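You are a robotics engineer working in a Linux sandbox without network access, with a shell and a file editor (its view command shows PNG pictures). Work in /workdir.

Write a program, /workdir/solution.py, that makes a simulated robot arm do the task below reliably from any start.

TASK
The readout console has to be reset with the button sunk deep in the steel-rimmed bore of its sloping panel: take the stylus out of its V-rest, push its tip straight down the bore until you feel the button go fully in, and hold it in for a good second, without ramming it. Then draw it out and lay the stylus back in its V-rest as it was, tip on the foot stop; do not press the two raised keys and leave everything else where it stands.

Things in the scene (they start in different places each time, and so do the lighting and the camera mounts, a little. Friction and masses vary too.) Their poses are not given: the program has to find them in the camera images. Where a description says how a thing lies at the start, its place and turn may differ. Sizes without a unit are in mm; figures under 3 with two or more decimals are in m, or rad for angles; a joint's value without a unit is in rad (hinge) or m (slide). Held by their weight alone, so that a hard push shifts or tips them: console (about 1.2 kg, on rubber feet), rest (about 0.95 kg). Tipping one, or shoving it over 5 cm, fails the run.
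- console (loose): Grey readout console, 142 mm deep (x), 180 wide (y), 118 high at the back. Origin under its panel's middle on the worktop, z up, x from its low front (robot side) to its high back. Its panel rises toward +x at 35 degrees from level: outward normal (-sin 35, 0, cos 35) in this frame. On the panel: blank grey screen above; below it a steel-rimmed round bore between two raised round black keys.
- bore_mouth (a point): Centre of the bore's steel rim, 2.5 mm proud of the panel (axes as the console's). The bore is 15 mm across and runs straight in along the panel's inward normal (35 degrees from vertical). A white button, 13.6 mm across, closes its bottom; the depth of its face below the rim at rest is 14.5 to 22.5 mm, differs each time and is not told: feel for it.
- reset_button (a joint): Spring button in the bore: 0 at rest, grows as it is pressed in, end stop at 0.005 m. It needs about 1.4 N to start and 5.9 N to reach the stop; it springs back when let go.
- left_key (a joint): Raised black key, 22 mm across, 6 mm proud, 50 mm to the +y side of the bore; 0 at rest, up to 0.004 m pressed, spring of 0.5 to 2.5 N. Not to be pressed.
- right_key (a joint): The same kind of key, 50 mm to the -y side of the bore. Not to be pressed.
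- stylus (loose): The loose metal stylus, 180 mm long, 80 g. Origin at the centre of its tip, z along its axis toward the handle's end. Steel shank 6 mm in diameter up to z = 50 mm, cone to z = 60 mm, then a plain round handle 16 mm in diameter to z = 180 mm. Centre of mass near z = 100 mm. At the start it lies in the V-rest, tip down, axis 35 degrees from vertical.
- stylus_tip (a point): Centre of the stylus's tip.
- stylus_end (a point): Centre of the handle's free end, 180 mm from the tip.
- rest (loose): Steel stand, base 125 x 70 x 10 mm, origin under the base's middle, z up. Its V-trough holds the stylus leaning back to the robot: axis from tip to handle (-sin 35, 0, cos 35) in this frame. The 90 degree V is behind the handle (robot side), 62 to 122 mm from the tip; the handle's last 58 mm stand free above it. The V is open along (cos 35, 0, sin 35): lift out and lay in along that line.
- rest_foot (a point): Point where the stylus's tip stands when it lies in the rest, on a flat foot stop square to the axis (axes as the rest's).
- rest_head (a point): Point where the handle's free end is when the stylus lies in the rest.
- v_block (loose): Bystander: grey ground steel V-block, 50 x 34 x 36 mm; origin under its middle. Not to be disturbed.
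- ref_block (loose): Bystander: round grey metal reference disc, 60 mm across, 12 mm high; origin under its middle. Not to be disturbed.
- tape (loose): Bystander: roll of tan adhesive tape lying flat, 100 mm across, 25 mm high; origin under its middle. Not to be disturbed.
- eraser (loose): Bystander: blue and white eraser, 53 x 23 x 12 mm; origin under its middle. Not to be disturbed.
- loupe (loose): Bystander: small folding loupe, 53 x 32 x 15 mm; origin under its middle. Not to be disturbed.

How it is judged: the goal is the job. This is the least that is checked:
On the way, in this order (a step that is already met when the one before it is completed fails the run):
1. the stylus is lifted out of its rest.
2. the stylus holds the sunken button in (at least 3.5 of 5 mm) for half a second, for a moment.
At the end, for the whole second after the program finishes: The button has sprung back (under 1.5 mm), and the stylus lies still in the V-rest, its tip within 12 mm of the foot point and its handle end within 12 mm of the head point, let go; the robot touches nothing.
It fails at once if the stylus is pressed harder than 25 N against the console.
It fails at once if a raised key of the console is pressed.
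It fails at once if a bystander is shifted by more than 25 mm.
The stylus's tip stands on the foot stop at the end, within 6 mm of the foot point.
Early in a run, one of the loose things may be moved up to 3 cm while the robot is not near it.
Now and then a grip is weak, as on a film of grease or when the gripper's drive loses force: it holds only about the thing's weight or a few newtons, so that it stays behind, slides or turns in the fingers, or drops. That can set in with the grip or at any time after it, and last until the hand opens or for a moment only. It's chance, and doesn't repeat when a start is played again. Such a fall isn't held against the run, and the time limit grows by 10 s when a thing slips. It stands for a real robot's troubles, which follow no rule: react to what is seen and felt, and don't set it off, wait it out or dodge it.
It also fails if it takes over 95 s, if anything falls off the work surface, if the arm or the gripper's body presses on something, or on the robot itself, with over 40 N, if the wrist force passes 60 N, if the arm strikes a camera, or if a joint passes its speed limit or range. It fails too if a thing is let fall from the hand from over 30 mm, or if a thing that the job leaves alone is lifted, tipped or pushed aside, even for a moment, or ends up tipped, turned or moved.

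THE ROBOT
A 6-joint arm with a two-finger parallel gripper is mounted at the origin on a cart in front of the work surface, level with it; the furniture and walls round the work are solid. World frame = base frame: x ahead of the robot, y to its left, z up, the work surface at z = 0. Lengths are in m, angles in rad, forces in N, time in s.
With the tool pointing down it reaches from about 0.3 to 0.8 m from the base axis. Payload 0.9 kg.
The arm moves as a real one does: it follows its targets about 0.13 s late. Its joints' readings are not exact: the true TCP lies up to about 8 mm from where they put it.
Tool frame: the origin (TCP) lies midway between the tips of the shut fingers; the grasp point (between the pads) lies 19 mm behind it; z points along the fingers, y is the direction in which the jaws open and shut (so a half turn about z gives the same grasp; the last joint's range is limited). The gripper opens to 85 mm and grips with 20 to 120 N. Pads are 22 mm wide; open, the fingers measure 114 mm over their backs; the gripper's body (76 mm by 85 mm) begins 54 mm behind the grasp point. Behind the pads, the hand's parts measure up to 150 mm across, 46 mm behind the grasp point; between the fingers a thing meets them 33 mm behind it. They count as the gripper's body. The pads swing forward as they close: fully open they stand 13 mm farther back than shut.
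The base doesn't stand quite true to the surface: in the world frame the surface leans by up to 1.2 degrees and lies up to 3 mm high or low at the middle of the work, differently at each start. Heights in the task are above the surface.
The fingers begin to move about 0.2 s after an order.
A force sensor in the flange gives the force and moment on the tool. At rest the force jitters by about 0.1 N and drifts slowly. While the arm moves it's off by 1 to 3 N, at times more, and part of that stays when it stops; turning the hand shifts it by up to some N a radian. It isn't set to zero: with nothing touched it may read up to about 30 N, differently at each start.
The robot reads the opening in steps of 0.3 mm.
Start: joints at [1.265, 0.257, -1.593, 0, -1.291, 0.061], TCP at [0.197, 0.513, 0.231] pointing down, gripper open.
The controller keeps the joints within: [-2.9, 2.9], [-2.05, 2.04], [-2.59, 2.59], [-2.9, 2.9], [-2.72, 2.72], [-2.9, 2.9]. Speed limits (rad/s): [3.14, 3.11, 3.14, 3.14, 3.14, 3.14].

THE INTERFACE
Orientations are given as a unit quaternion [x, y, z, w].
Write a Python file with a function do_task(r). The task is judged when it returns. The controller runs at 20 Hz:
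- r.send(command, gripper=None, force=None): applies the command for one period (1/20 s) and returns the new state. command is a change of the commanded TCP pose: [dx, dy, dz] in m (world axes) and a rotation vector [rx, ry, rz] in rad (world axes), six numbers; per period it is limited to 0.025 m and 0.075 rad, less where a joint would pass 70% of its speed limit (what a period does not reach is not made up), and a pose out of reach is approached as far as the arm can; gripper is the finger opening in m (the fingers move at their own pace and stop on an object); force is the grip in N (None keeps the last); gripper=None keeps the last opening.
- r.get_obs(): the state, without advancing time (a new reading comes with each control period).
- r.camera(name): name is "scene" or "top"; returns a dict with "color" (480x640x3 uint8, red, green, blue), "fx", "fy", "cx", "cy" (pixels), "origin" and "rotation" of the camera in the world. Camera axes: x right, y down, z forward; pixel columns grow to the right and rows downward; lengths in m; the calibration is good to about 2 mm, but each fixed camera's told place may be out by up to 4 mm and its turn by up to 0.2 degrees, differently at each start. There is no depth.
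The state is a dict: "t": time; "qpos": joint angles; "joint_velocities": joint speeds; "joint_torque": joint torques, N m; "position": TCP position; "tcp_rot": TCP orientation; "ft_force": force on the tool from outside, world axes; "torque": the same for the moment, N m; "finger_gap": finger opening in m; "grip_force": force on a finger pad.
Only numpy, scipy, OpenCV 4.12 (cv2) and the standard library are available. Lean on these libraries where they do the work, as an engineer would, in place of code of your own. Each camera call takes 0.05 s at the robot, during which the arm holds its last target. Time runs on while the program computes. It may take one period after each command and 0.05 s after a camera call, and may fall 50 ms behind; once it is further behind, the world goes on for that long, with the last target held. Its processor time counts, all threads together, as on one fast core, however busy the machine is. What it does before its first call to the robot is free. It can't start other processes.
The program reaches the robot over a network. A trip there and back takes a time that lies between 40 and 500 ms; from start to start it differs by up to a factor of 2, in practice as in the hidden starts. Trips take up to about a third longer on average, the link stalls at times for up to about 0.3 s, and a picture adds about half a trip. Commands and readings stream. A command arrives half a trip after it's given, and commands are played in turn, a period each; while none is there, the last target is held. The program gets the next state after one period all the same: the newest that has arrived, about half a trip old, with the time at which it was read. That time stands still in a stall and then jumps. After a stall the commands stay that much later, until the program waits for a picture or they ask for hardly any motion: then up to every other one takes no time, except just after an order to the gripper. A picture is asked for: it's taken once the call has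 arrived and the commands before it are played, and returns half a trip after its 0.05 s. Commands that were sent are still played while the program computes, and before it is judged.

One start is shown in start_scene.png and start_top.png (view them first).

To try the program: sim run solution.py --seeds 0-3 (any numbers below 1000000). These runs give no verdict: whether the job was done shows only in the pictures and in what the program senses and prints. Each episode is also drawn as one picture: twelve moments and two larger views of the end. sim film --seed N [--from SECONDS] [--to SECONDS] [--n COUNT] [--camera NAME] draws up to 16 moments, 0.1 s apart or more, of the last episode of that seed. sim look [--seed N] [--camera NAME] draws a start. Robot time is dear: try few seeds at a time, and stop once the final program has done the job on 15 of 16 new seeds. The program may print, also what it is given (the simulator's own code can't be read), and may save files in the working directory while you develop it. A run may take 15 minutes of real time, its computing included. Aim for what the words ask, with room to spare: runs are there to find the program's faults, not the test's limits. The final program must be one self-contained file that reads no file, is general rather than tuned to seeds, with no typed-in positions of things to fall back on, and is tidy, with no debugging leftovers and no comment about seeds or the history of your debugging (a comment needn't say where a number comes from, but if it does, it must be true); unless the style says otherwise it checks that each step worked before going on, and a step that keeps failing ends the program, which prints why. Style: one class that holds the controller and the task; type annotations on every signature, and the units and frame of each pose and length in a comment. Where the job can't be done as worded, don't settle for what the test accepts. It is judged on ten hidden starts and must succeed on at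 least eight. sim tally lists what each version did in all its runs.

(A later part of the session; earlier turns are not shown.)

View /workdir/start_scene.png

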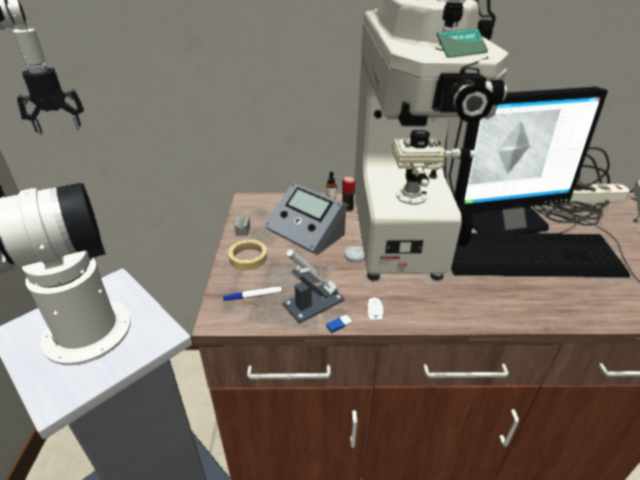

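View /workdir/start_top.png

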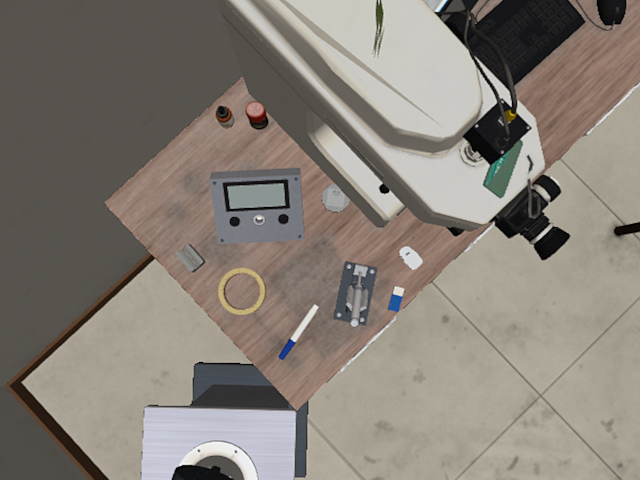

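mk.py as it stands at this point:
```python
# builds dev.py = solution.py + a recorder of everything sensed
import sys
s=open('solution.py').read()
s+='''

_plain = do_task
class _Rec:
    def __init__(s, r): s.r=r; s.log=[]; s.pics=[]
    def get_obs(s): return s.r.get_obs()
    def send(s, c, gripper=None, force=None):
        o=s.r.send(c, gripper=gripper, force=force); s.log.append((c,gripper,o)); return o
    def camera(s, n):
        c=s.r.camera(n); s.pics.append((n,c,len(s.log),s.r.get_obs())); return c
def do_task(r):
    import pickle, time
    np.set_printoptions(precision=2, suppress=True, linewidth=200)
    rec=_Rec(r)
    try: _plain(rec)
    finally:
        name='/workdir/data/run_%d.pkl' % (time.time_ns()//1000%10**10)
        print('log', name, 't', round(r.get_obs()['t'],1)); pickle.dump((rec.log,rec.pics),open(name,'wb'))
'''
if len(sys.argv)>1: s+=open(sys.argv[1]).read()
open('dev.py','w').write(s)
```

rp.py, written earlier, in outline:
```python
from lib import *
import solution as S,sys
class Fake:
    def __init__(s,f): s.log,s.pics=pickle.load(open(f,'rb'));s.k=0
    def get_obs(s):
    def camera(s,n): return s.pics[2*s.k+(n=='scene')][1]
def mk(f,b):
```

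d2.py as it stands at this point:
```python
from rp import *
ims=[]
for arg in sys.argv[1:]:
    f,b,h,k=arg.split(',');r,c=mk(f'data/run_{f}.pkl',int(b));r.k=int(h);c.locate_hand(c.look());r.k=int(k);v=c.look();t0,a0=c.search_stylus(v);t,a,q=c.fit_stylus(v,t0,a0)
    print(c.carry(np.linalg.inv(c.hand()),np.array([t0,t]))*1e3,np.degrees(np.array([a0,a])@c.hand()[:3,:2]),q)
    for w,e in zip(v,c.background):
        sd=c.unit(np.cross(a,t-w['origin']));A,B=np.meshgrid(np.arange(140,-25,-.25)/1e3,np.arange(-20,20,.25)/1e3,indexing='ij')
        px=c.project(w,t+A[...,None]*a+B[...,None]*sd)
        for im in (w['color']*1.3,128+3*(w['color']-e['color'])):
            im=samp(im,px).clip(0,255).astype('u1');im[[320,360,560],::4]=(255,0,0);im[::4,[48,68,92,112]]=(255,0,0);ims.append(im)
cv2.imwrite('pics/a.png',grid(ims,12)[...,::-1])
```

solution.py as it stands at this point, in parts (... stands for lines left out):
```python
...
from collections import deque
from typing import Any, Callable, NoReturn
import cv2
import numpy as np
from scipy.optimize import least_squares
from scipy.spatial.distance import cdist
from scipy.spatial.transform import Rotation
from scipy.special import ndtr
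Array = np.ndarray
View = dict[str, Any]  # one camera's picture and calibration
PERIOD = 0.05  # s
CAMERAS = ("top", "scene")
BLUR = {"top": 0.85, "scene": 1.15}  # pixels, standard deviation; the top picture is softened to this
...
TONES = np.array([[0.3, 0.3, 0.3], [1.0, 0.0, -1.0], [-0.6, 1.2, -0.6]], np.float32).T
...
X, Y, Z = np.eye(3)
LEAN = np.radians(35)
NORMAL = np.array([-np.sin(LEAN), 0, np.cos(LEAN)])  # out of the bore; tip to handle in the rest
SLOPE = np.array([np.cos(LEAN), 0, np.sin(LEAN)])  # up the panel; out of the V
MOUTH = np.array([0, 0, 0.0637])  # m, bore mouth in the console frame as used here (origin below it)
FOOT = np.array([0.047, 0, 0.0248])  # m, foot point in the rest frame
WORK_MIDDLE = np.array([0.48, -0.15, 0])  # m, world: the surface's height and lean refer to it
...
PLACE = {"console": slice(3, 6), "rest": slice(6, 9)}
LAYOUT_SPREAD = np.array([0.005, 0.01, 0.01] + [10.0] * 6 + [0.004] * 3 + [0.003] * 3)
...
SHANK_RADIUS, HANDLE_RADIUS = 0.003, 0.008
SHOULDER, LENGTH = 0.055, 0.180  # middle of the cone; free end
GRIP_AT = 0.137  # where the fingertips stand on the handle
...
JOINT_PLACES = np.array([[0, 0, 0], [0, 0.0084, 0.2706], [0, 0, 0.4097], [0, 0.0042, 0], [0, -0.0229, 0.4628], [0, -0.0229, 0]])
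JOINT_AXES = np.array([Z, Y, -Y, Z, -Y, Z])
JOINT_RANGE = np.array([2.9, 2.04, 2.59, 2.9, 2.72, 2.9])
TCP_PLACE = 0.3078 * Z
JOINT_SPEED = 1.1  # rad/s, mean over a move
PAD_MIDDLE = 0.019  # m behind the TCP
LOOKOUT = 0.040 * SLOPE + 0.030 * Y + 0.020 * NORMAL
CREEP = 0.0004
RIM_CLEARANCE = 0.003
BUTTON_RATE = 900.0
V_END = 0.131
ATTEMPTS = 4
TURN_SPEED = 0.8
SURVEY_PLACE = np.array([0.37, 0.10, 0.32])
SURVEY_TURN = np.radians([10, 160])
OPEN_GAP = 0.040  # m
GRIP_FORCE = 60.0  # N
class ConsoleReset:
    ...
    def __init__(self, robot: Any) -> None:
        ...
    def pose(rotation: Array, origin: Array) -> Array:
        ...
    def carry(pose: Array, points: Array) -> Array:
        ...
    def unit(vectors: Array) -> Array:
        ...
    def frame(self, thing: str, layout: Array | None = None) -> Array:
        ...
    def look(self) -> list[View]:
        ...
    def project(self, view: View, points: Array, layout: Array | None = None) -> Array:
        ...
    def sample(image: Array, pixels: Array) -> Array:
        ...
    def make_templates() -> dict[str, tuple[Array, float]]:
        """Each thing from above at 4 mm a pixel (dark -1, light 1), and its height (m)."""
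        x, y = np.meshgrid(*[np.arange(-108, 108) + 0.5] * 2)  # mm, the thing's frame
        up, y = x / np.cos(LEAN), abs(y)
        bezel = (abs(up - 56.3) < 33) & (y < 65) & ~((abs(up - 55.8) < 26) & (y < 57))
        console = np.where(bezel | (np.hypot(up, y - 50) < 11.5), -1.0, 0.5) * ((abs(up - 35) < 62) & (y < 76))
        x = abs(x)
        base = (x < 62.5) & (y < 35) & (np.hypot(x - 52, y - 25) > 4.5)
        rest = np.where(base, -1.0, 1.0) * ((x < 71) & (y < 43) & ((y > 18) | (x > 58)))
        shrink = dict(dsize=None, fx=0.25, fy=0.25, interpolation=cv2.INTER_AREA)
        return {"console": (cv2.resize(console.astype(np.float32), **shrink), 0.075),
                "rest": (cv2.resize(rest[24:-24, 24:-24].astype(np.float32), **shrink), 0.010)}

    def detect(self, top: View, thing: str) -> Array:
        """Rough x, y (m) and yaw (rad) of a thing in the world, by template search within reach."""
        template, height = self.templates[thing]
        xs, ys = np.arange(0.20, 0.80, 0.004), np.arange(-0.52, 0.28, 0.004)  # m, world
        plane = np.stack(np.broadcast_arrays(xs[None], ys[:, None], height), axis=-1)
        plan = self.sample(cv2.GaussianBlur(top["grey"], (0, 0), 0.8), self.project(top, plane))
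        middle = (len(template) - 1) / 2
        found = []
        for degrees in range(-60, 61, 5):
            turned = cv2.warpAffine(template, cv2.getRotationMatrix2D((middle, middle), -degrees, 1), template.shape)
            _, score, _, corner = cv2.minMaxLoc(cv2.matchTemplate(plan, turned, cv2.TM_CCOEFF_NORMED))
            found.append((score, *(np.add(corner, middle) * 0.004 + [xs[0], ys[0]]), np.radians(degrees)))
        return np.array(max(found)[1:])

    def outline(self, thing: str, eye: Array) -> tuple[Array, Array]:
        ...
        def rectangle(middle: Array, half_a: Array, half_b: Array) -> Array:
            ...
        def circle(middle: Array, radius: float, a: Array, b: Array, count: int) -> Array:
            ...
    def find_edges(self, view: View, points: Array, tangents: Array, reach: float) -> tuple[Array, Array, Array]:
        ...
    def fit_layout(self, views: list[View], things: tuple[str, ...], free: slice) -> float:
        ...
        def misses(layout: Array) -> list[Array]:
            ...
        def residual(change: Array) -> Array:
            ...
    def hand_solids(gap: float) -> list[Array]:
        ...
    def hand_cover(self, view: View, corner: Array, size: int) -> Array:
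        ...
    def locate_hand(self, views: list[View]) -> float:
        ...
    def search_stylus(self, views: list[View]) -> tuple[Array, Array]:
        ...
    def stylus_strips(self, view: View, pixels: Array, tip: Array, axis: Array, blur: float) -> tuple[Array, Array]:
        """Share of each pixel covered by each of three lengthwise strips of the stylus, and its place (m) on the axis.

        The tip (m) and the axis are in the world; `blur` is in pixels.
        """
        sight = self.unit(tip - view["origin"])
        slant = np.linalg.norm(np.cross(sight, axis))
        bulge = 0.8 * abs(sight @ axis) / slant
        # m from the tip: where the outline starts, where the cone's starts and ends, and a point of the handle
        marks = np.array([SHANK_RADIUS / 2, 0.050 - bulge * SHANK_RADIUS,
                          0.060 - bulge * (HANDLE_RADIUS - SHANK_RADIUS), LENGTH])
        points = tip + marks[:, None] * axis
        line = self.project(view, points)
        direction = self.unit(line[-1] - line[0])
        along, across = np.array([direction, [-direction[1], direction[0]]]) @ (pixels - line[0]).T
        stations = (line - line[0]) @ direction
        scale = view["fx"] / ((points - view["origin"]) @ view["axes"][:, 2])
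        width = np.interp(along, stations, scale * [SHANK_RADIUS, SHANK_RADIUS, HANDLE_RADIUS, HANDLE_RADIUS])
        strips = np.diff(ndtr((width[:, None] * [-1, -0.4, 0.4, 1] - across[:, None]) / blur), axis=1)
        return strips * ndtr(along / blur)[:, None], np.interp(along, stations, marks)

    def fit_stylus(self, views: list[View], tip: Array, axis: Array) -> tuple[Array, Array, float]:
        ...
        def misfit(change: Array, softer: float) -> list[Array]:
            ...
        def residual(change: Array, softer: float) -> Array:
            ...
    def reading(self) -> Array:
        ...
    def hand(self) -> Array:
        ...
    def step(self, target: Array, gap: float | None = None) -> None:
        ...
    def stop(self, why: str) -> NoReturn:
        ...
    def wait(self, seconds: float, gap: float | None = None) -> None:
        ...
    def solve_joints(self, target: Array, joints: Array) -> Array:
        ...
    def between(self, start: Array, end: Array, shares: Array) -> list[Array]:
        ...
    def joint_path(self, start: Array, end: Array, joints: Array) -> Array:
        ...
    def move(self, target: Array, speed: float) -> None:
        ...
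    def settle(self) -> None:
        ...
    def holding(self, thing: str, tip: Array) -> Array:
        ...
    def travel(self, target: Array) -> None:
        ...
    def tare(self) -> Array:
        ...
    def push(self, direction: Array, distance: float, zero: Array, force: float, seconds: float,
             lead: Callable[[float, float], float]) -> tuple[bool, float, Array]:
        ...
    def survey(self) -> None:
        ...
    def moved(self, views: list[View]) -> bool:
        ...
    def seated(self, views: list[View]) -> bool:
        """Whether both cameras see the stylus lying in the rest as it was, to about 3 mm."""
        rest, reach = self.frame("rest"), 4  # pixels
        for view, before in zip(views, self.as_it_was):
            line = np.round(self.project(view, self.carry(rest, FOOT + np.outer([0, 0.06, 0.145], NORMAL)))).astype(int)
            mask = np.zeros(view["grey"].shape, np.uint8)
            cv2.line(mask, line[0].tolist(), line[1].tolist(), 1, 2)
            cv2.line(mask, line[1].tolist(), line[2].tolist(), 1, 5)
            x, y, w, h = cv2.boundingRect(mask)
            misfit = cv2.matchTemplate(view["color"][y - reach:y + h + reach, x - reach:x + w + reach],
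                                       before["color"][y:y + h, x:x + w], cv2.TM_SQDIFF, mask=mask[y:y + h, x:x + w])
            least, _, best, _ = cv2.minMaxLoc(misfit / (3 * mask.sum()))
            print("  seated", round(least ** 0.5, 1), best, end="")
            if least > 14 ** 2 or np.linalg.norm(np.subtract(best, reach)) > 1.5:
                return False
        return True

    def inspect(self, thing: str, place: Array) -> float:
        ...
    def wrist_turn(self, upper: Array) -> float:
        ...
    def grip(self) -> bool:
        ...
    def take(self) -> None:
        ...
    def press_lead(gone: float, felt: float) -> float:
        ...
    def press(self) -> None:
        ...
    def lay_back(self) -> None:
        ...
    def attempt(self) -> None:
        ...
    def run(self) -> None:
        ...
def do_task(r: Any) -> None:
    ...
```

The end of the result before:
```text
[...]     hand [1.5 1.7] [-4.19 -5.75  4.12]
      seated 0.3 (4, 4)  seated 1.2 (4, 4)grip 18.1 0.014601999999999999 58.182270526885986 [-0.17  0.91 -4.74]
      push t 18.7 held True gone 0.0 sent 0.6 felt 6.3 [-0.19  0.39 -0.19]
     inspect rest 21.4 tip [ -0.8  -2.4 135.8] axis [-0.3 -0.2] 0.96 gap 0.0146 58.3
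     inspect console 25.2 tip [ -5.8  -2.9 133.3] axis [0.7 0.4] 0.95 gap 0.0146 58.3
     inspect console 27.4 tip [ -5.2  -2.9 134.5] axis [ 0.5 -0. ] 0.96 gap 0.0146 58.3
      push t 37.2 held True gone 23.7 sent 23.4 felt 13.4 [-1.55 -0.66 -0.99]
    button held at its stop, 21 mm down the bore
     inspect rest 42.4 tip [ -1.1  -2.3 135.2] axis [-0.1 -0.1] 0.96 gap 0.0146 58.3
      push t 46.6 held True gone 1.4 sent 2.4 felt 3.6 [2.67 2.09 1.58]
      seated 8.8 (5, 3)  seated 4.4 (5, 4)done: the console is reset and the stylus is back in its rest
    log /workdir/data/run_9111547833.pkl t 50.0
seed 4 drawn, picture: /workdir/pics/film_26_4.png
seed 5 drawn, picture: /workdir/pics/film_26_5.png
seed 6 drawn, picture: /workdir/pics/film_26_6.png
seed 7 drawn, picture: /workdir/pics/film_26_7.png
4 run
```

```bash
cd /workdir; sim film --seed 5 --from 1.5 --to 7.5 --n 16 --camera top
```

View /workdir/pics/film_26_7.png

```text
picture: /workdir/pics/part_0_5.png
```

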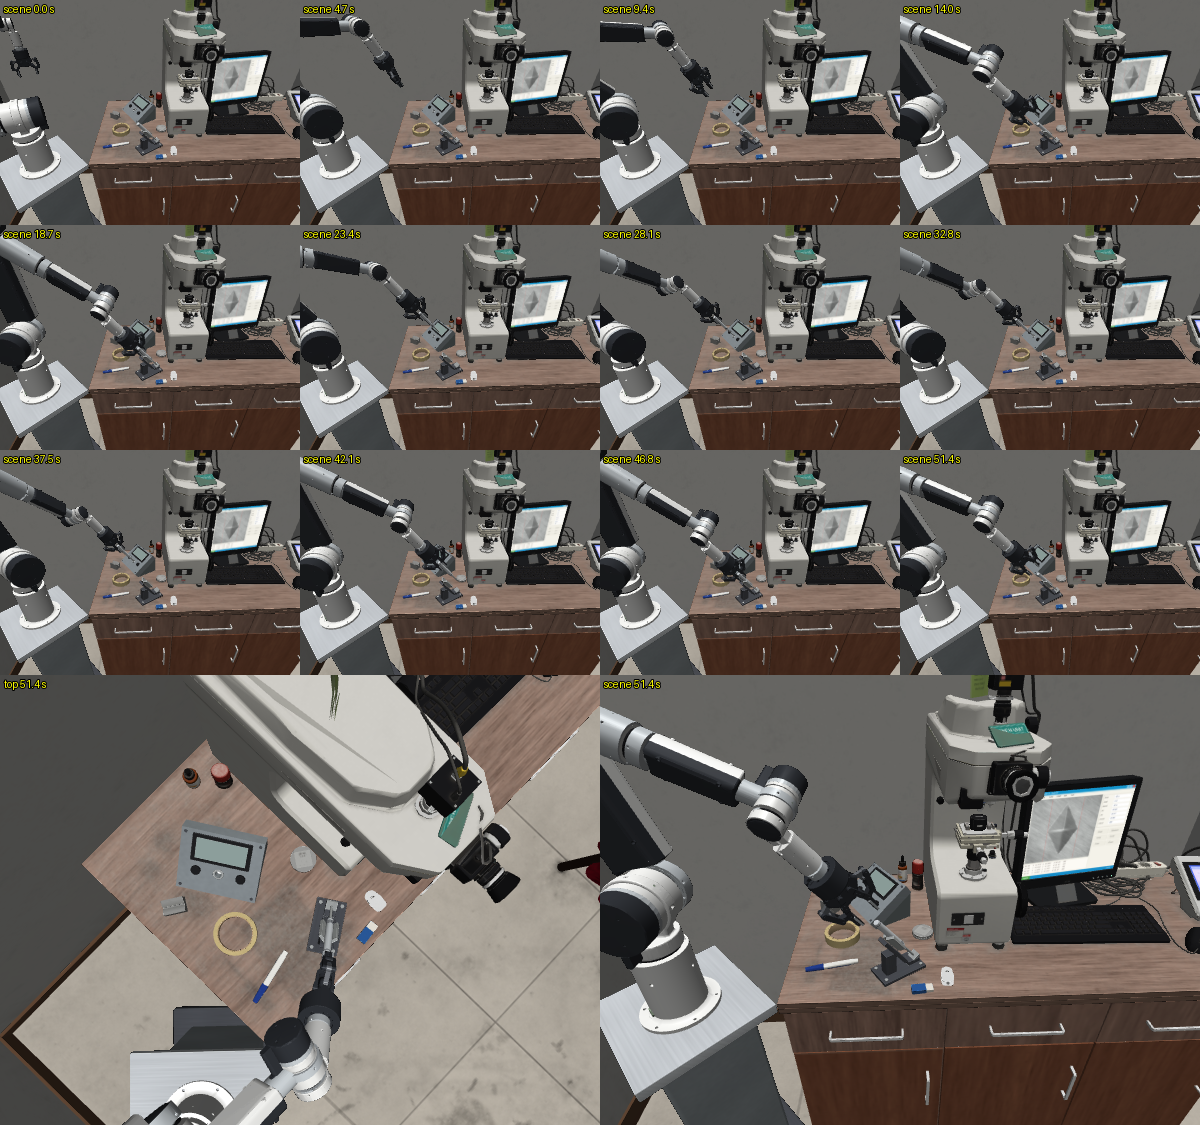

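View /workdir/pics/part_0_5.png

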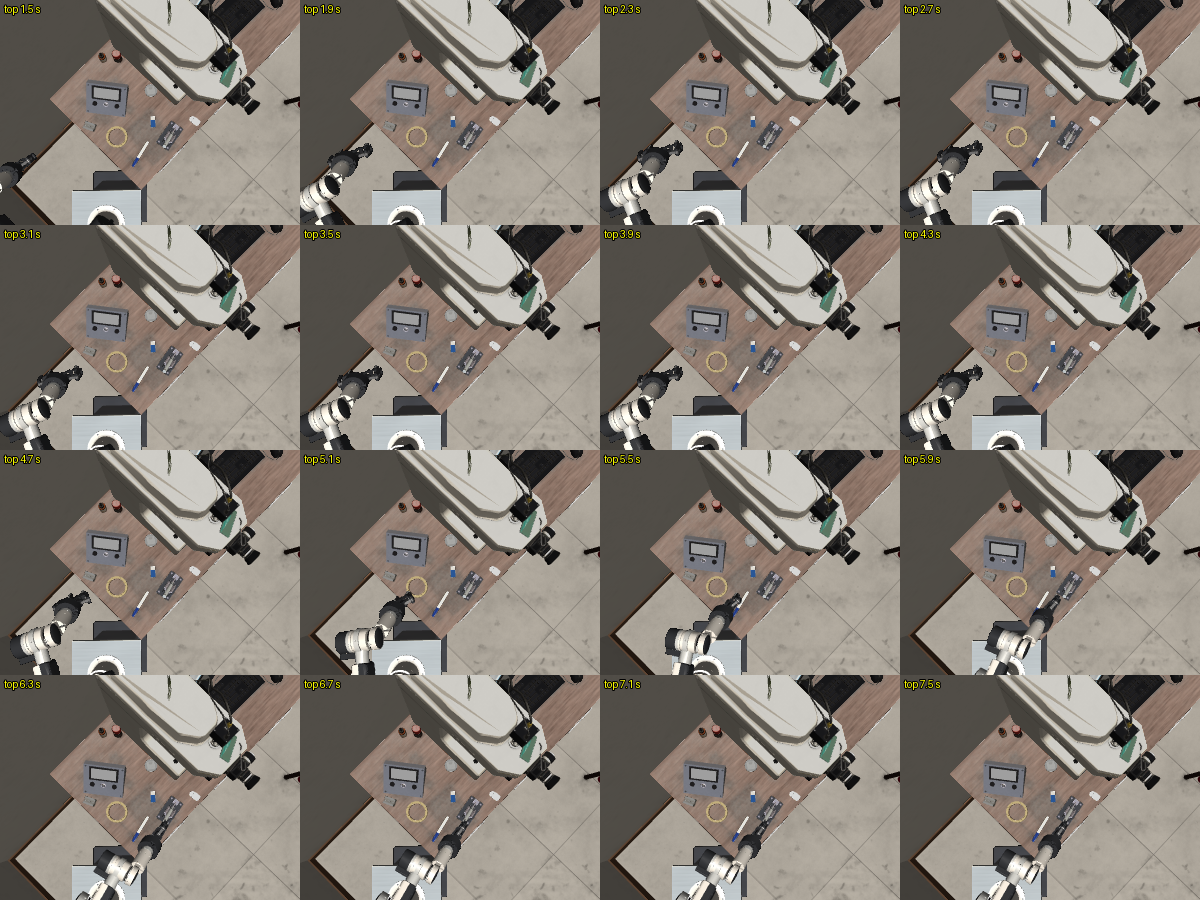

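```bash
cd /workdir; sed -i 's/least > 14 \*\* 2/least > 18 ** 2/' solution.py; python3 mk.py; sim run dev.py --seeds 8-15 | grep -v "survey\|drawn"
```

```text
seed 8: ran (54.18 s, 0.54 s of it while the program computed)
  peaks (forces smoothed over 0.04 s; joint_speed as a share of its limit): {'wrist_N': 11.62, 'joint_speed': 0.53}
  printed:
    moved console
    hand [1.9 1.7] [-3.4  -7.09  6.8 ]
      seated 0.3 (4, 4)  seated 1.4 (4, 4)grip 17.6 0.014601999999999999 58.2105553150177 [-0.23  0.44 -4.26]
      push t 18.2 held True gone 0.2 sent 0.6 felt 6.6 [0.28 0.36 0.16]
     inspect rest 20.9 tip [ -0.3  -2.2 138.6] axis [-0.2  0. ] 0.97 gap 0.0146 58.3
     inspect console 25.1 tip [ -6.8  -3.8 135.6] axis [0.9 0.1] 0.92 gap 0.0146 58.3
     inspect console 27.2 tip [ -6.   -3.9 138.4] axis [0.7 0.3] 0.93 gap 0.0146 58.3
      push t 38.7 held True gone 25.3 sent 25.6 felt 12.1 [-0.19 -0.28 -0.08]
    button held at its stop, 22 mm down the bore
     inspect rest 43.6 tip [ -1.   -2.4 138.4] axis [0.3 0.1] 0.92 gap 0.0146 58.4
      push t 49.4 held True gone 4.8 sent 5.7 felt 3.5 [-0.77  1.07 -0.63]
      seated 6.7 (4, 3)  seated 7.3 (5, 4)done: the console is reset and the stylus is back in its rest
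    log /workdir/data/run_9357650228.pkl t 52.7
seed 9: ran (60.87 s, 0.61 s of it while the program computed)
  peaks (forces smoothed over 0.04 s; joint_speed as a share of its limit): {'wrist_N': 11.05, 'joint_speed': 0.42}
  printed:
    moved console
    hand [1.  1.9] [ 2.54 -2.4   5.9 ]
      seated 0.4 (4, 4)  seated 1.1 (4, 4)grip 19.7 0.014601999999999999 58.206649124622345 [-0.2   0.5  -4.46]
      push t 20.4 held True gone 0.0 sent 0.7 felt 6.1 [-0.22  0.53 -0.18]
     inspect rest 23.7 tip [ -1.2  -3.3 139.2] axis [-0.3  0.1] 0.96 gap 0.0146 58.2
     inspect console 27.8 tip [ -0.6  -5.4 135.7] axis [-0.3  0.6] 0.9 gap 0.0146 58.3
     inspect console 30.6 tip [  0.1  -4.  132.7] axis [-0.3  0.1] 0.88 gap 0.0146 58.3
      push t 43.2 held True gone 20.0 sent 20.0 felt 12.4 [-0.95 -0.4  -0.7 ]
    button held at its stop, 17 mm down the bore
     inspect rest 48.2 tip [ -0.9  -3.2 138.5] axis [-0.2  0.4] 0.97 gap 0.0146 58.3
      push t 55.4 held True gone 4.8 sent 5.8 felt 2.9 [-0.25 -0.73 -0.14]
      seated 8.5 (4, 3)  seated 6.1 (5, 4)done: the console is reset and the stylus is back in its rest
    log /workdir/data/run_9383042133.pkl t 59.2
seed 10: ran (62.82 s, 0.55 s of it while the program computed)
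  peaks (forces smoothed over 0.04 s; joint_speed as a share of its limit): {'wrist_N': 12.94, 'joint_speed': 0.41}
  printed:
    moved console
    hand [1.3 2.8] [-1.04 -1.94  8.13]
      seated 0.4 (4, 4)  seated 1.1 (4, 4)grip 20.9 0.014601999999999999 58.22174459695816 [ 0.03 -0.2  -3.65]
      push t 21.6 held True gone 0.1 sent 0.7 felt 7.3 [-0.27  0.18 -0.22]
     inspect rest 24.8 tip [ -0.    1.6 137.8] axis [ 0.1 -0.1] 0.95 gap 0.0146 58.3
     inspect console 29.6 tip [  3.   4. 135.] axis [-0.4 -0. ] 0.92 gap 0.0146 58.3
     inspect console 32.2 tip [  2.8   3.7 137.7] axis [-0.5 -0.1] 0.96 gap 0.0146 58.3
      push t 45.9 held True gone 25.2 sent 25.2 felt 13.0 [-0.42 -0.05 -0.28]
    button held at its stop, 22 mm down the bore
     inspect rest 51.5 tip [  0.5   1.8 137.4] axis [ 0.3 -0.1] 0.96 gap 0.0146 58.3
      push t 57.4 held True gone 3.7 sent 4.6 felt 4.0 [-0.04 -0.03 -0.02]
      seated 6.5 (4, 4)  seated 4.0 (5, 4)done: the console is reset and the stylus is back in its rest
    log /workdir/data/run_9379298990.pkl t 61.2
seed 11: ran (95.07 s, 1.07 s of it while the program computed)
  peaks (forces smoothed over 0.04 s; joint_speed as a share of its limit): {'wrist_N': 12.92, 'joint_speed': 0.43}
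  printed:
    moved console
    hand [1.  2.2] [-5.46 -2.6   7.49]
      seated 0.3 (4, 4)  seated 1.1 (4, 4)grip 16.1 0.014601999999999999 58.20126235485077 [-0.18 -0.67 -3.29]
      push t 17.9 held True gone 0.7 sent 1.2 felt 6.1 [ 0.16 -0.54  0.31]
    moved rest
     inspect rest 28.9 tip [ -0.    1.7 135.9] axis [ 0.2 -0. ] 0.95 gap 0.0146 58.3
     inspect console 32.8 tip [  1.8   0.9 136.3] axis [-0.  -0.2] 0.9 gap 0.0146 58.3
     inspect console 34.7 tip [ -0.2   1.  131.4] axis [ 0.1 -0.2] 0.95 gap 0.0146 58.3
    setback at 35 s: the stylus is slipping in the hand
     inspect rest 39.1 tip [  0.4   1.1 136.3] axis [ 0.3 -0.1] 0.95 gap 0.0146 58.3
      push t 42.8 held True gone 1.2 sent 2.1 felt 2.4 [0.18 0.21 0.03]
    hand [2.  3.4] [-5.89 -2.56  6.51]
      seated 7.3 (5, 3)  seated 2.9 (5, 4)grip 49.9 0.014601999999999999 58.228959599509835 [-0.31 -0.78 -3.63]
      push t 50.8 held True gone 0.5 sent 0.9 felt 6.2 [-0.38 -0.26 -0.12]
    moved rest
     inspect rest 61.8 tip [  0.1   2.6 135.8] axis [0.1 0. ] 0.95 gap 0.0146 58.3
     inspect console 65.8 tip [  1.2   2.2 134.1] axis [ 0.1 -0.3] 0.86 gap 0.0146 58.3
     inspect console 67.8 tip [  0.6   2.  133. ] axis [-0.1 -0.2] 0.95 gap 0.0146 58.3
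      push t 78.7 held True gone 24.3 sent 24.0 felt 14.0 [-0.98  0.19 -0.71]
    button held at its stop, 21 mm down the bore
     inspect rest 83.6 tip [  0.3   2.5 135.2] axis [ 0.1 -0. ] 0.96 gap 0.0146 58.4
      push t 87.2 held True gone 1.0 sent 1.9 felt 2.4 [-0.07 -0.77  0.26]
      seated 6.3 (5, 2)setback at 91 s: the stylus does not lie in the rest as it was
    log /workdir/data/run_9494492000.pkl t 93.6
seed 12: ran (47.62 s, 0.43 s of it while the program computed)
  peaks (forces smoothed over 0.04 s; joint_speed as a share of its limit): {'wrist_N': 12.35, 'joint_speed': 0.41}
  printed:
    moved console
    hand [1.  2.5] [-0.59  1.64  4.4 ]
      seated 0.3 (4, 4)  seated 1.1 (4, 4)grip 15.6 0.014601999999999999 58.24382811784744 [ 0.44 -0.54 -3.71]
      push t 16.2 held True gone 0.2 sent 0.6 felt 7.0 [0.41 0.2  0.12]
     inspect rest 18.8 tip [ -0.5   1.7 134.8] axis [ 0.6 -0.2] 0.97 gap 0.0146 58.3
     inspect console 22.9 tip [  2.4   1.5 135.5] axis [ 0.  -0.3] 0.96 gap 0.0146 58.3
     inspect console 24.8 tip [  0.3   1.9 131.7] axis [ 0.3 -0.2] 0.96 gap 0.0146 58.3
      push t 34.2 held True gone 19.2 sent 19.1 felt 12.8 [-1.58  0.01 -1.07]
    button held at its stop, 16 mm down the bore
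     inspect rest 39.3 tip [ -0.4   2.  135.2] axis [ 0.6 -0.3] 0.97 gap 0.0146 58.4
      push t 43.1 held True gone 1.5 sent 2.4 felt 2.5 [-0.82  0.17 -0.52]
      seated 6.2 (5, 3)  seated 5.4 (5, 4)done: the console is reset and the stylus is back in its rest
    log /workdir/data/run_9515599517.pkl t 46.2
seed 13: ran (57.57 s, 0.58 s of it while the program computed)
  peaks (forces smoothed over 0.04 s; joint_speed as a share of its limit): {'wrist_N': 13.22, 'joint_speed': 0.41}
  printed:
    moved console
    hand [1.1 1.8] [5.56 0.1  7.61]
      seated 0.4 (4, 4)  seated 1.2 (4, 4)grip 18.0 0.014601999999999999 58.27257424592972 [-0.65 -0.67 -2.7 ]
      push t 19.2 held True gone 0.4 sent 0.8 felt 6.0 [ 0.08 -0.29  0.15]
     inspect rest 22.6 tip [ -1.    3.  135.1] axis [ 0.5 -0.2] 0.95 gap 0.0146 58.2
     inspect console 26.8 tip [ -2.    3.  131.5] axis [ 0.5 -0.2] 0.9 gap 0.0146 58.3
     inspect console 29.2 tip [ -3.3   3.2 131.9] axis [ 0.8 -0.2] 0.92 gap 0.0146 58.3
      push t 41.4 held True gone 20.0 sent 19.7 felt 13.9 [-1.04  0.19 -0.73]
    button held at its stop, 17 mm down the bore
     inspect rest 46.5 tip [ -0.8   3.3 136.5] axis [ 0.3 -0.2] 0.95 gap 0.0146 58.3
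      push t 52.0 held True gone 3.1 sent 4.0 felt 2.3 [-0.71  0.47 -0.59]
      seated 6.0 (4, 3)  seated 3.9 (5, 4)done: the console is reset and the stylus is back in its rest
    log /workdir/data/run_9560042998.pkl t 56.0
seed 14: ran (57.48 s, 0.53 s of it while the program computed)
  peaks (forces smoothed over 0.04 s; joint_speed as a share of its limit): {'wrist_N': 12.64, 'joint_speed': 0.46}
  printed:
    moved console
    hand [1.1 1.6] [-3.36 -0.29  5.95]
      seated 0.3 (4, 4)  seated 1.2 (4, 4)grip 19.0 0.014601999999999999 58.20530891418457 [ 0.17  0.43 -3.06]
      push t 20.1 held True gone 0.4 sent 0.8 felt 6.0 [0.14 0.17 0.1 ]
     inspect rest 23.3 tip [ -0.7  -2.6 138.9] axis [0.1 0.4] 0.93 gap 0.0146 58.3
     inspect console 27.3 tip [ -0.2  -2.9 136.1] axis [-0.   0.2] 0.95 gap 0.0146 58.3
     inspect console 29.7 tip [  0.8  -2.6 135.3] axis [-0.4  0.4] 0.93 gap 0.0146 58.3
      push t 42.3 held True gone 27.4 sent 27.8 felt 11.7 [-1.1  -0.17 -0.78]
    button held at its stop, 24 mm down the bore
     inspect rest 47.4 tip [ -0.1  -2.5 135.3] axis [-0.2  0.4] 0.93 gap 0.0146 58.3
      push t 52.1 held True gone 2.0 sent 2.9 felt 3.8 [-0.61  0.49 -0.45]
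      seated 4.3 (4, 3)  seated 6.2 (5, 4)done: the console is reset and the stylus is back in its rest
    log /workdir/data/run_9563562295.pkl t 55.9
seed 15: ran (26.22 s, 0.79 s of it while the program computed)
  peaks (forces smoothed over 0.04 s; joint_speed as a share of its limit): {'wrist_N': 1.16, 'joint_speed': 0.38}
  printed:
    setback at 7 s: the console and the rest were not both found
    setback at 13 s: the console and the rest were not both found
    setback at 19 s: the console and the rest were not both found
    setback at 25 s: the console and the rest were not both found
    giving up after 4 setbacks
    log /workdir/data/run_9596744638.pkl t 24.7
8 run
```

```bash
cd /workdir; sim tally; cat > d4.py <<'E'
from rp import *
r,c=mk('data/run_9596744638.pkl',0);v=c.background
print(c.layout*1e3,[c.detect(v[0],t) for t in S.PLACE])
ims=[]
for w in v:
    im=cv2.resize(w['color'][130:370,170:420],None,fx=3.5,fy=3.5).clip(0,255).astype('u1')
    for t in S.PLACE:
        F=c.frame(t);P,T=c.outline(t,c.carry(np.linalg.inv(F),w['origin']))
        for p in (c.project(w,c.carry(F,P))-[170,130]+.5)*3.5: cv2.circle(im,p.astype(int).tolist(),1,(255,0,0))
    ims.append(im)
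cv2.imwrite('pics/a.png',np.hstack(ims)[...,::-1])
r,c=mk('data/run_9494492000.pkl',2)
for k in range(2,len(r.pics)//2):
    r.k=k;v=c.look();c.fit_layout(v,('rest',),S.PLACE['rest']);print(k,round(c.state['t'],1),c.layout[6:9]*1e3,c.hand()[:3,3])
E
python3 d4.py
```

View /workdir/pics/a.png

```text
version 1, cap.py: 1 runs, on seeds 0; peak wrist force 0 N, highest fall 0 mm, largest shift of a thing to be left alone 0 mm
version 2, cap.py: 11 runs, on seeds 1-11; peak wrist force 0 N, highest fall 0 mm, largest shift of a thing to be left alone 0 mm
version 3, kin.py: 1 runs, on seeds 0; peak wrist force 1 N, highest fall 0 mm, largest shift of a thing to be left alone 0 mm
version 4, dev.py: 1 runs, on seeds 0; peak wrist force 5 N, highest fall 0 mm, largest shift of a thing to be left alone 0 mm
version 5, dev.py: 2 runs, on seeds 0-1; peak wrist force 42 N, highest fall 0 mm, largest shift of a thing to be left alone 0 mm
version 6, dev.py: 2 runs, on seeds 0-1; peak wrist force 5 N, highest fall 0 mm, largest shift of a thing to be left alone 0 mm
version 7, dev.py: 2 runs, on seeds 1-2; peak wrist force 4 N, highest fall 0 mm, largest shift of a thing to be left alone 0 mm
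version 8, dev.py: 2 runs, on seeds 2-3; peak wrist force 20 N, highest fall 0 mm, largest shift of a thing to be left alone 0 mm
version 9, dev.py: 4 runs, on seeds 4-7; peak wrist force 15 N, highest fall 0 mm, largest shift of a thing to be left alone 0 mm
version 10, dev.py: 8 runs, on seeds 8-15; peak wrist force 13 N, highest fall 0 mm, largest shift of a thing to be left alone 0 mm
The program as it stands hasn't run.
[  -0.96   14.84  -14.6   597.28   40.34 -268.38  481.84 -268.49 -436.98    5.66   -1.76    2.87   -2.83   -4.13    8.63] [array([ 0.6 ,  0.04, -0.26]), array([ 0.48, -0.27, -0.44])]
2 9.5 [ 445.96 -251.32 -582.8 ] [0.37 0.1  0.32]
3 12.7 [ 446.07 -251.42 -582.09] [ 0.38 -0.21  0.2 ]
4 20.8 [ 447.23 -252.53 -580.69] [ 0.46 -0.22  0.17]
5 24.6 [ 447.46 -252.18 -580.94] [0.38 0.1  0.31]
6 28.9 [ 447.22 -252.54 -581.41] [ 0.46 -0.22  0.17]
7 32.8 [ 447.41 -252.17 -581.15] [0.45 0.02 0.2 ]
8 34.7 [ 447.45 -252.18 -580.85] [0.46 0.02 0.17]
9 39.1 [ 447.27 -252.52 -581.21] [ 0.46 -0.22  0.16]
10 46.6 [ 448.43 -252.59 -577.17] [ 0.39 -0.21  0.19]
11 53.6 [ 449.48 -253.73 -577.95] [ 0.46 -0.22  0.17]
12 57.6 [ 449.53 -253.3  -576.76] [0.38 0.1  0.31]
13 61.8 [ 449.49 -253.7  -577.4 ] [ 0.46 -0.22  0.17]
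14 65.8 [ 449.55 -253.3  -577.19] [0.44 0.02 0.2 ]
15 67.7 [ 449.54 -253.31 -576.98] [0.46 0.02 0.17]
16 83.6 [ 449.53 -253.68 -579.08] [ 0.46 -0.22  0.17]
17 90.5 [ 450.45 -253.88 -575.32] [ 0.39 -0.21  0.19]
18 93.6 [ 450.41 -253.85 -575.03] [0.38 0.1  0.31]
```

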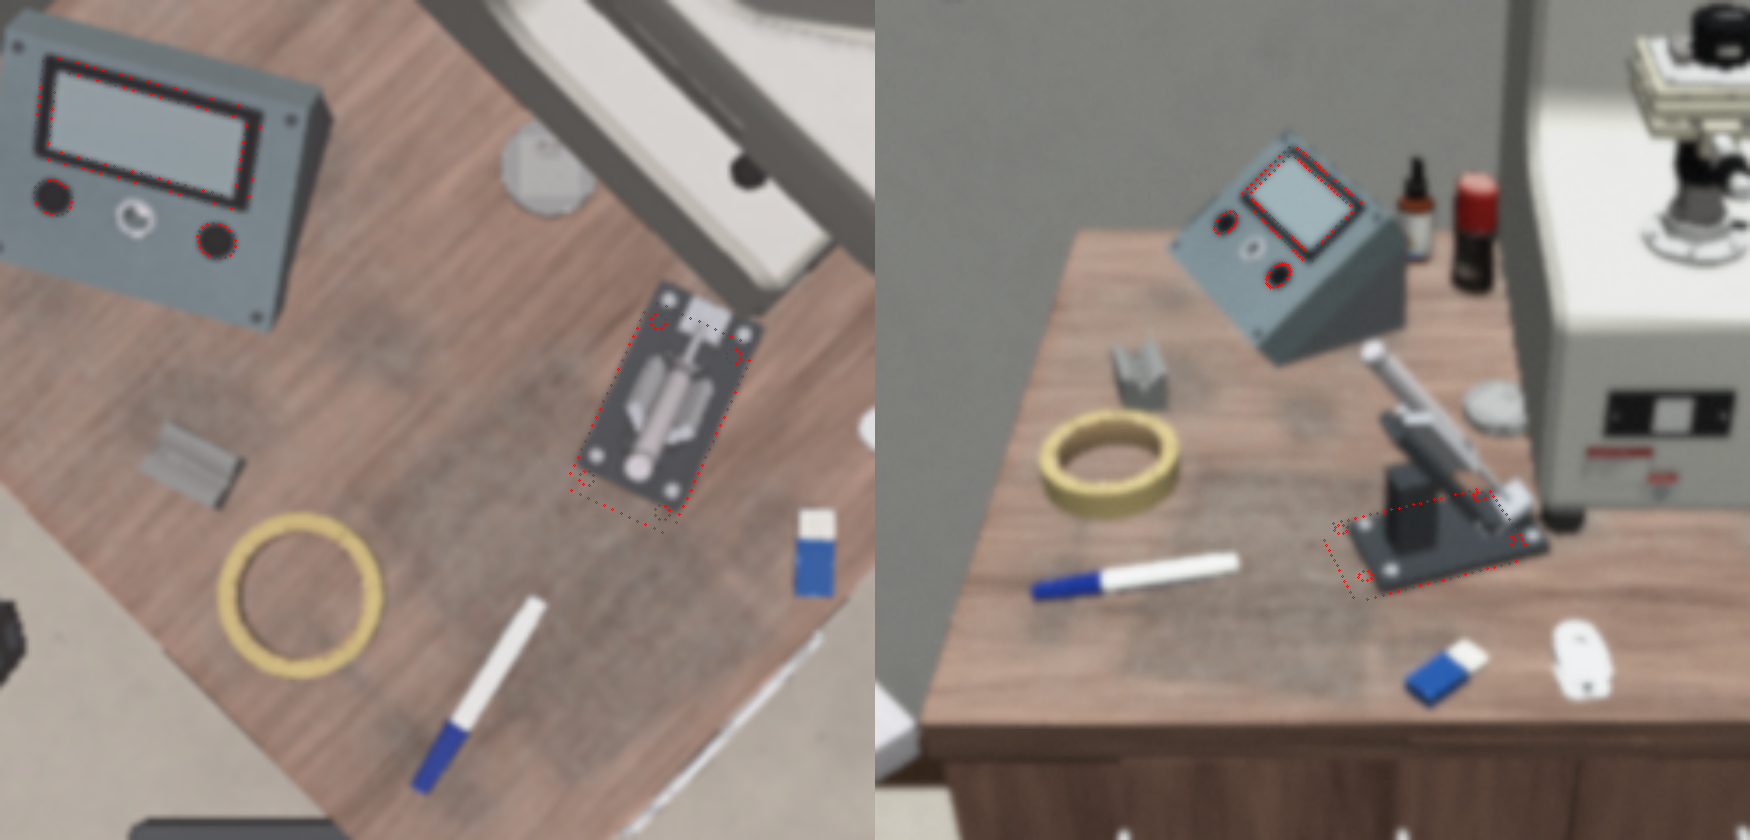

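```bash
cd /workdir; python3 - <<'E'
s=open('solution.py').read()
a=s.index('        x = abs(x)\n        base');b=s.index('    def detect')
s=s[:a]+'''        screws, foot = np.hypot(abs(x) - 52, y - 25) < 4.5, (abs(x - 50) < 10) & (y < 12)
        base, around = (abs(x) < 62.5) & (y < 35), (abs(x) < 69) & (y < 41)
        stand = (abs(x + 10) < 50) & (y < 18)
        rest = np.select([screws, foot, stand, base, around], [3.0, 1.0, 0.0, -1.0, 0.5])[24:-24, 24:-24]
        shrink = dict(dsize=None, fx=1 / 3, fy=1 / 3, interpolation=cv2.INTER_AREA)
        return {"console": (cv2.resize(console.astype(np.float32), **shrink), 0.075),
                "rest": (cv2.resize(rest.astype(np.float32), **shrink), 0.010)}

'''+s[b:]
s=s.replace("at 4 mm a pixel","at 3 mm a pixel")
s=s.replace("np.arange(0.20, 0.80, 0.004), np.arange(-0.52, 0.28, 0.004)","np.arange(0.20, 0.80, 0.003), np.arange(-0.52, 0.28, 0.003)").replace("middle) * 0.004","middle) * 0.003")
s=s.replace('self.sample(cv2.GaussianBlur(top["grey"], (0, 0), 0.8), self.project(top, plane))','self.sample(top["grey"], self.project(top, plane))').replace("range(-60, 61, 5)","range(-60, 61, 4)")
s=s.replace('''        bulge = 0.8 * abs(sight @ axis) / slant
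''','''        bulge = abs(sight @ axis) / slant  # the handle's round shoulder hides the cone, seen from behind
''')
s=s.replace('''np.array([SHANK_RADIUS / 2, 0.050 - bulge * SHANK_RADIUS,
                          0.060 - bulge * (HANDLE_RADIUS - SHANK_RADIUS), LENGTH])''','''np.array([0.0015, 0.050 - 0.001 * bulge, 0.060 - 0.0023 * bulge, LENGTH])''')
open('solution.py','w').write(s)
E
cat > ev.py <<'E'
from rp import *
import io,contextlib,glob
runs={4:9101148436,5:9135520108,6:9132739523,7:9111547833,8:9357650228,9:9383042133,10:9379298990,11:9494492000,12:9515599517,13:9560042998,14:9563562295,2:8664437933,3:8678663445}
A=[]
for s,f in runs.items():
    with contextlib.redirect_stdout(io.StringIO()):
        r,c=mk(f'data/run_{f}.pkl',2);r.k=3;c.locate_hand(c.look());row=[]
        for k in ((4,7,8,9) if s==11 else (4,5,6,7)):
            r.k=k;v=c.look();t,a,q=c.fit_stylus(v,*c.search_stylus(v));row.append(np.r_[c.carry(np.linalg.inv(c.hand()),t)*1e3,q])
    print(s,*[np.round(x,2) for x in row]);A.append(row)
A=np.array(A);print('z mean',A[:,:,2].mean(0),'sd',A[:,:,2].std(0),'sd hover diff',(A[:,1]-A[:,2]).std(0))
E
python3 ev.py
for s in $(seq 100 139); do sim look --seed $s --camera top >/dev/null & [ $((s%4)) = 3 ] && wait; done; wait
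cat > dt.py <<'E'
from rp import *
import glob,time
r,c=mk('data/run_9596744638.pkl',0);top=c.background[0];ims=[]
print(c.fit_layout(c.background,tuple(S.PLACE),slice(None)))
for s in range(100,140):
    im=cv2.imread(f'pics/look_{s}.png')[...,::-1].astype('f4');col=cv2.GaussianBlur(im,(0,0),.75)
    w=dict(top,color=col,grey=cv2.cvtColor(col,cv2.COLOR_RGB2GRAY));c.layout[:]=0;t0=time.process_time()
    for t in S.PLACE: c.layout[S.PLACE[t]]=c.detect(w,t)
    l0=c.layout.copy();t1=time.process_time();q=c.fit_layout([w],tuple(S.PLACE),slice(0,9));print(s,round(q,2),round(t1-t0,2),abs((c.layout-l0)[[3,4,6,7]]).max().round(4),c.layout[[5,8]],end=' | ')
    im=im.astype('u1').copy()
    for t in S.PLACE:
        F=c.frame(t);P,T=c.outline(t,c.carry(np.linalg.inv(F),w['origin']))
        for p in np.round(c.project(w,c.carry(F,P))).astype(int): im[p[1],p[0]]=(255,0,0)
    ims.append(im[130:370,175:415])
cv2.imwrite('pics/a.png',grid(ims,8)[...,::-1])
E
python3 dt.py
```

View /workdir/pics/a.png

```text
4 [ -0.78   2.17 137.14   0.98] [  0.94   2.1  136.51   0.93] [  0.03   2.27 135.64   0.93] [ -0.62   2.46 136.79   0.98]
5 [ -1.1    2.32 136.05   0.97] [  1.24   2.69 137.08   0.95] [  0.54   2.53 137.38   0.94] [  0.25   1.76 136.92   0.97]
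6 [ -0.59  -1.54 138.06   0.95] [ -0.39  -2.4  134.67   0.95] [ -1.22  -2.19 136.55   0.95] [ -1.01  -2.06 138.96   0.96]
7 [ -0.85  -2.38 137.71   0.97] [ -5.82  -2.95 135.26   0.96] [ -5.24  -2.82 135.4    0.96] [ -1.    -2.32 136.82   0.96]
8 [ -0.3   -2.14 140.47   0.97] [ -6.71  -3.7  137.04   0.93] [ -5.95  -3.83 138.49   0.93] [ -0.98  -2.28 138.71   0.92]
9 [ -1.16  -3.31 139.51   0.96] [ -0.61  -5.28 136.04   0.9 ] [  0.01  -3.93 134.93   0.89] [ -0.9   -3.14 139.14   0.97]
10 [  0.     1.64 137.97   0.95] [  3.04   4.11 136.66   0.93] [  2.82   3.71 138.3    0.96] [  0.49   1.79 138.36   0.96]
11 [  0.36   1.71 138.34   0.91] [  1.59   1.47 137.51   0.93] [ -0.39   1.55 132.82   0.95] [  0.2    1.75 137.92   0.91]
12 [ -0.45   1.63 135.99   0.98] [  2.45   1.52 136.82   0.96] [  0.23   1.91 132.93   0.96] [ -0.39   1.91 136.27   0.97]
13 [ -0.91   2.92 136.83   0.95] [ -2.03   2.86 133.19   0.9 ] [ -3.26   3.13 133.28   0.93] [ -0.72   3.17 137.98   0.95]
14 [ -0.75  -2.64 140.48   0.94] [ -0.18  -2.72 137.14   0.96] [  0.78  -2.56 135.83   0.93] [ -0.23  -2.42 137.97   0.95]
2 [  0.1    1.34 137.8    0.93] [  0.77   3.   134.43   0.92] [ -0.2    2.34 135.36   0.97] [  0.02   1.72 136.26   0.93]
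3 [ -0.83  -2.31 137.31   0.96] [  0.38  -1.52 137.17   0.98] [  1.5   -1.21 137.61   0.97] [ -0.64  -2.42 136.83   0.96]
z mean [137.97 136.12 135.73 137.61] sd [1.39 1.27 1.85 0.97] sd hover diff [1.07 0.45 1.93 0.02]
0.6632653061224489
[ WARN:0@1.540] global loadsave.cpp:275 findDecoder imread_('pics/look_100.png'): can't open/read file: check file path/integrity
Traceback (most recent call last):
  File "/workdir/dt.py", line 6, in <module>
    im=cv2.imread(f'pics/look_{s}.png')[...,::-1].astype('f4');col=cv2.GaussianBlur(im,(0,0),.75)
       ~~~~~~~~~~~~~~~~~~~~~~~~~~~~~~~~^^^^^^^^^^
TypeError: 'NoneType' object is not subscriptable
```

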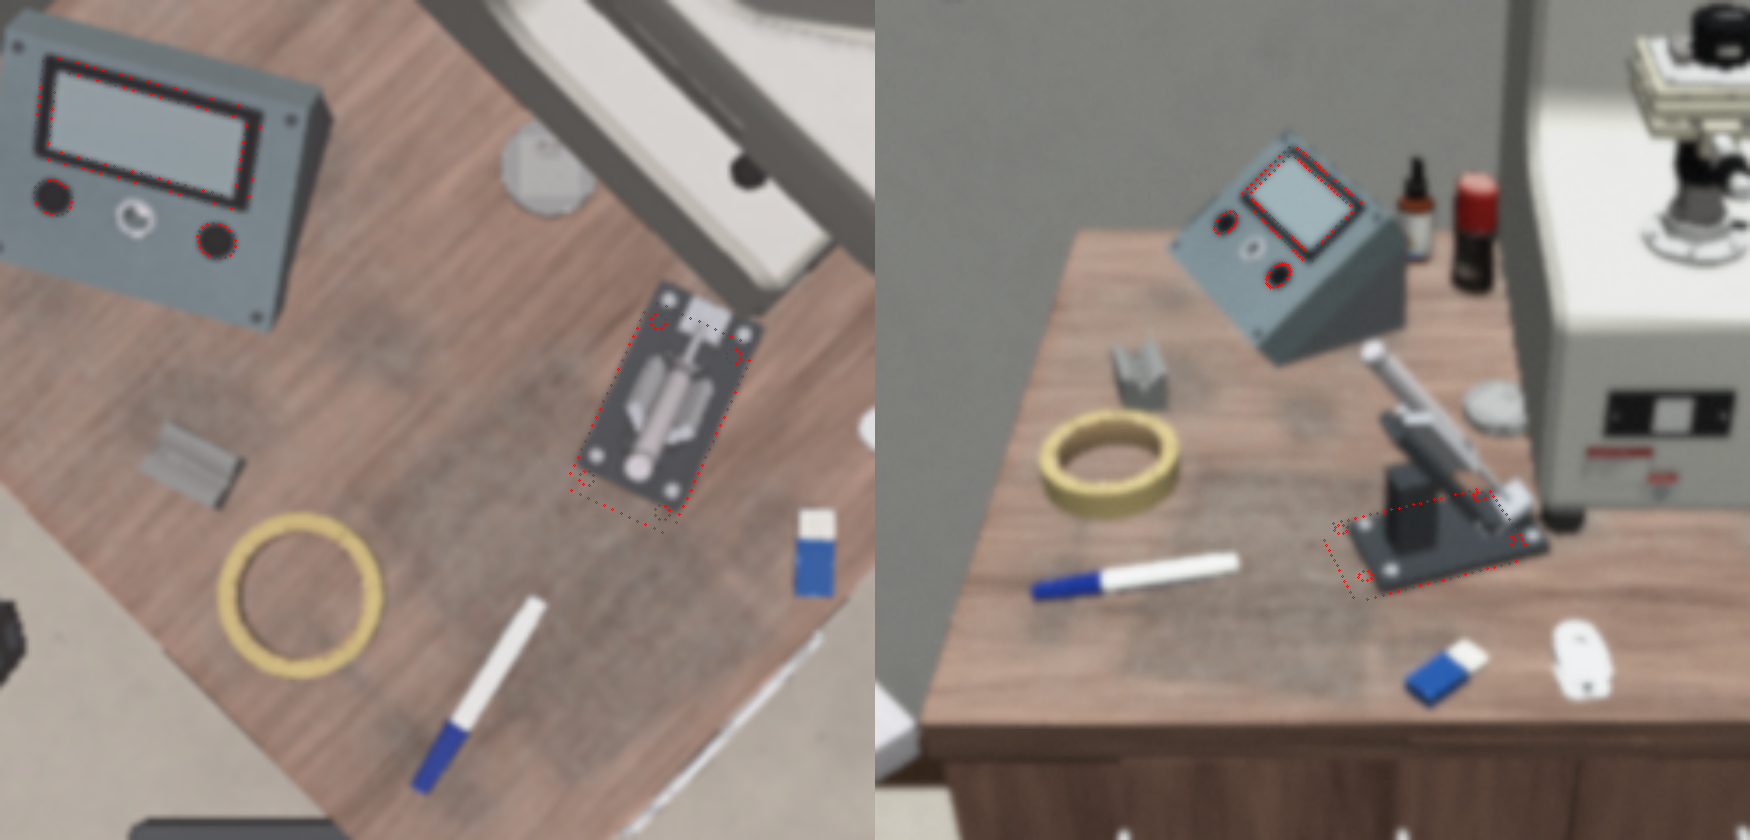

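```bash
cd /workdir; ls pics | tr '\n' ' '; sim look --seed 100 --camera top
```

```text
a.png b.png film_13_0.png film_14_0.png film_16_0.png film_16_1.png film_18_0.png film_18_1.png film_20_1.png film_20_2.png film_22_2.png film_22_3.png film_26_4.png film_26_5.png film_26_6.png film_26_7.png film_34_10.png film_34_11.png film_34_12.png film_34_13.png film_34_14.png film_34_15.png film_34_8.png film_34_9.png look_1.png look_10.png look_11.png look_12.png look_13.png look_14.png look_15.png look_16.png look_17.png look_18.png look_19.png look_2.png look_20.png look_21.png look_22.png look_23.png look_24.png look_25.png look_26.png look_27.png look_28.png look_29.png look_3.png look_30.png look_31.png look_32.png look_33.png look_34.png look_35.png look_36.png look_37.png look_38.png look_39.png look_4.png look_40.png look_41.png look_42.png look_5.png look_6.png look_7.png look_8.png look_9.png part_0_5.png picture: /workdir/pics/look_43.png
```

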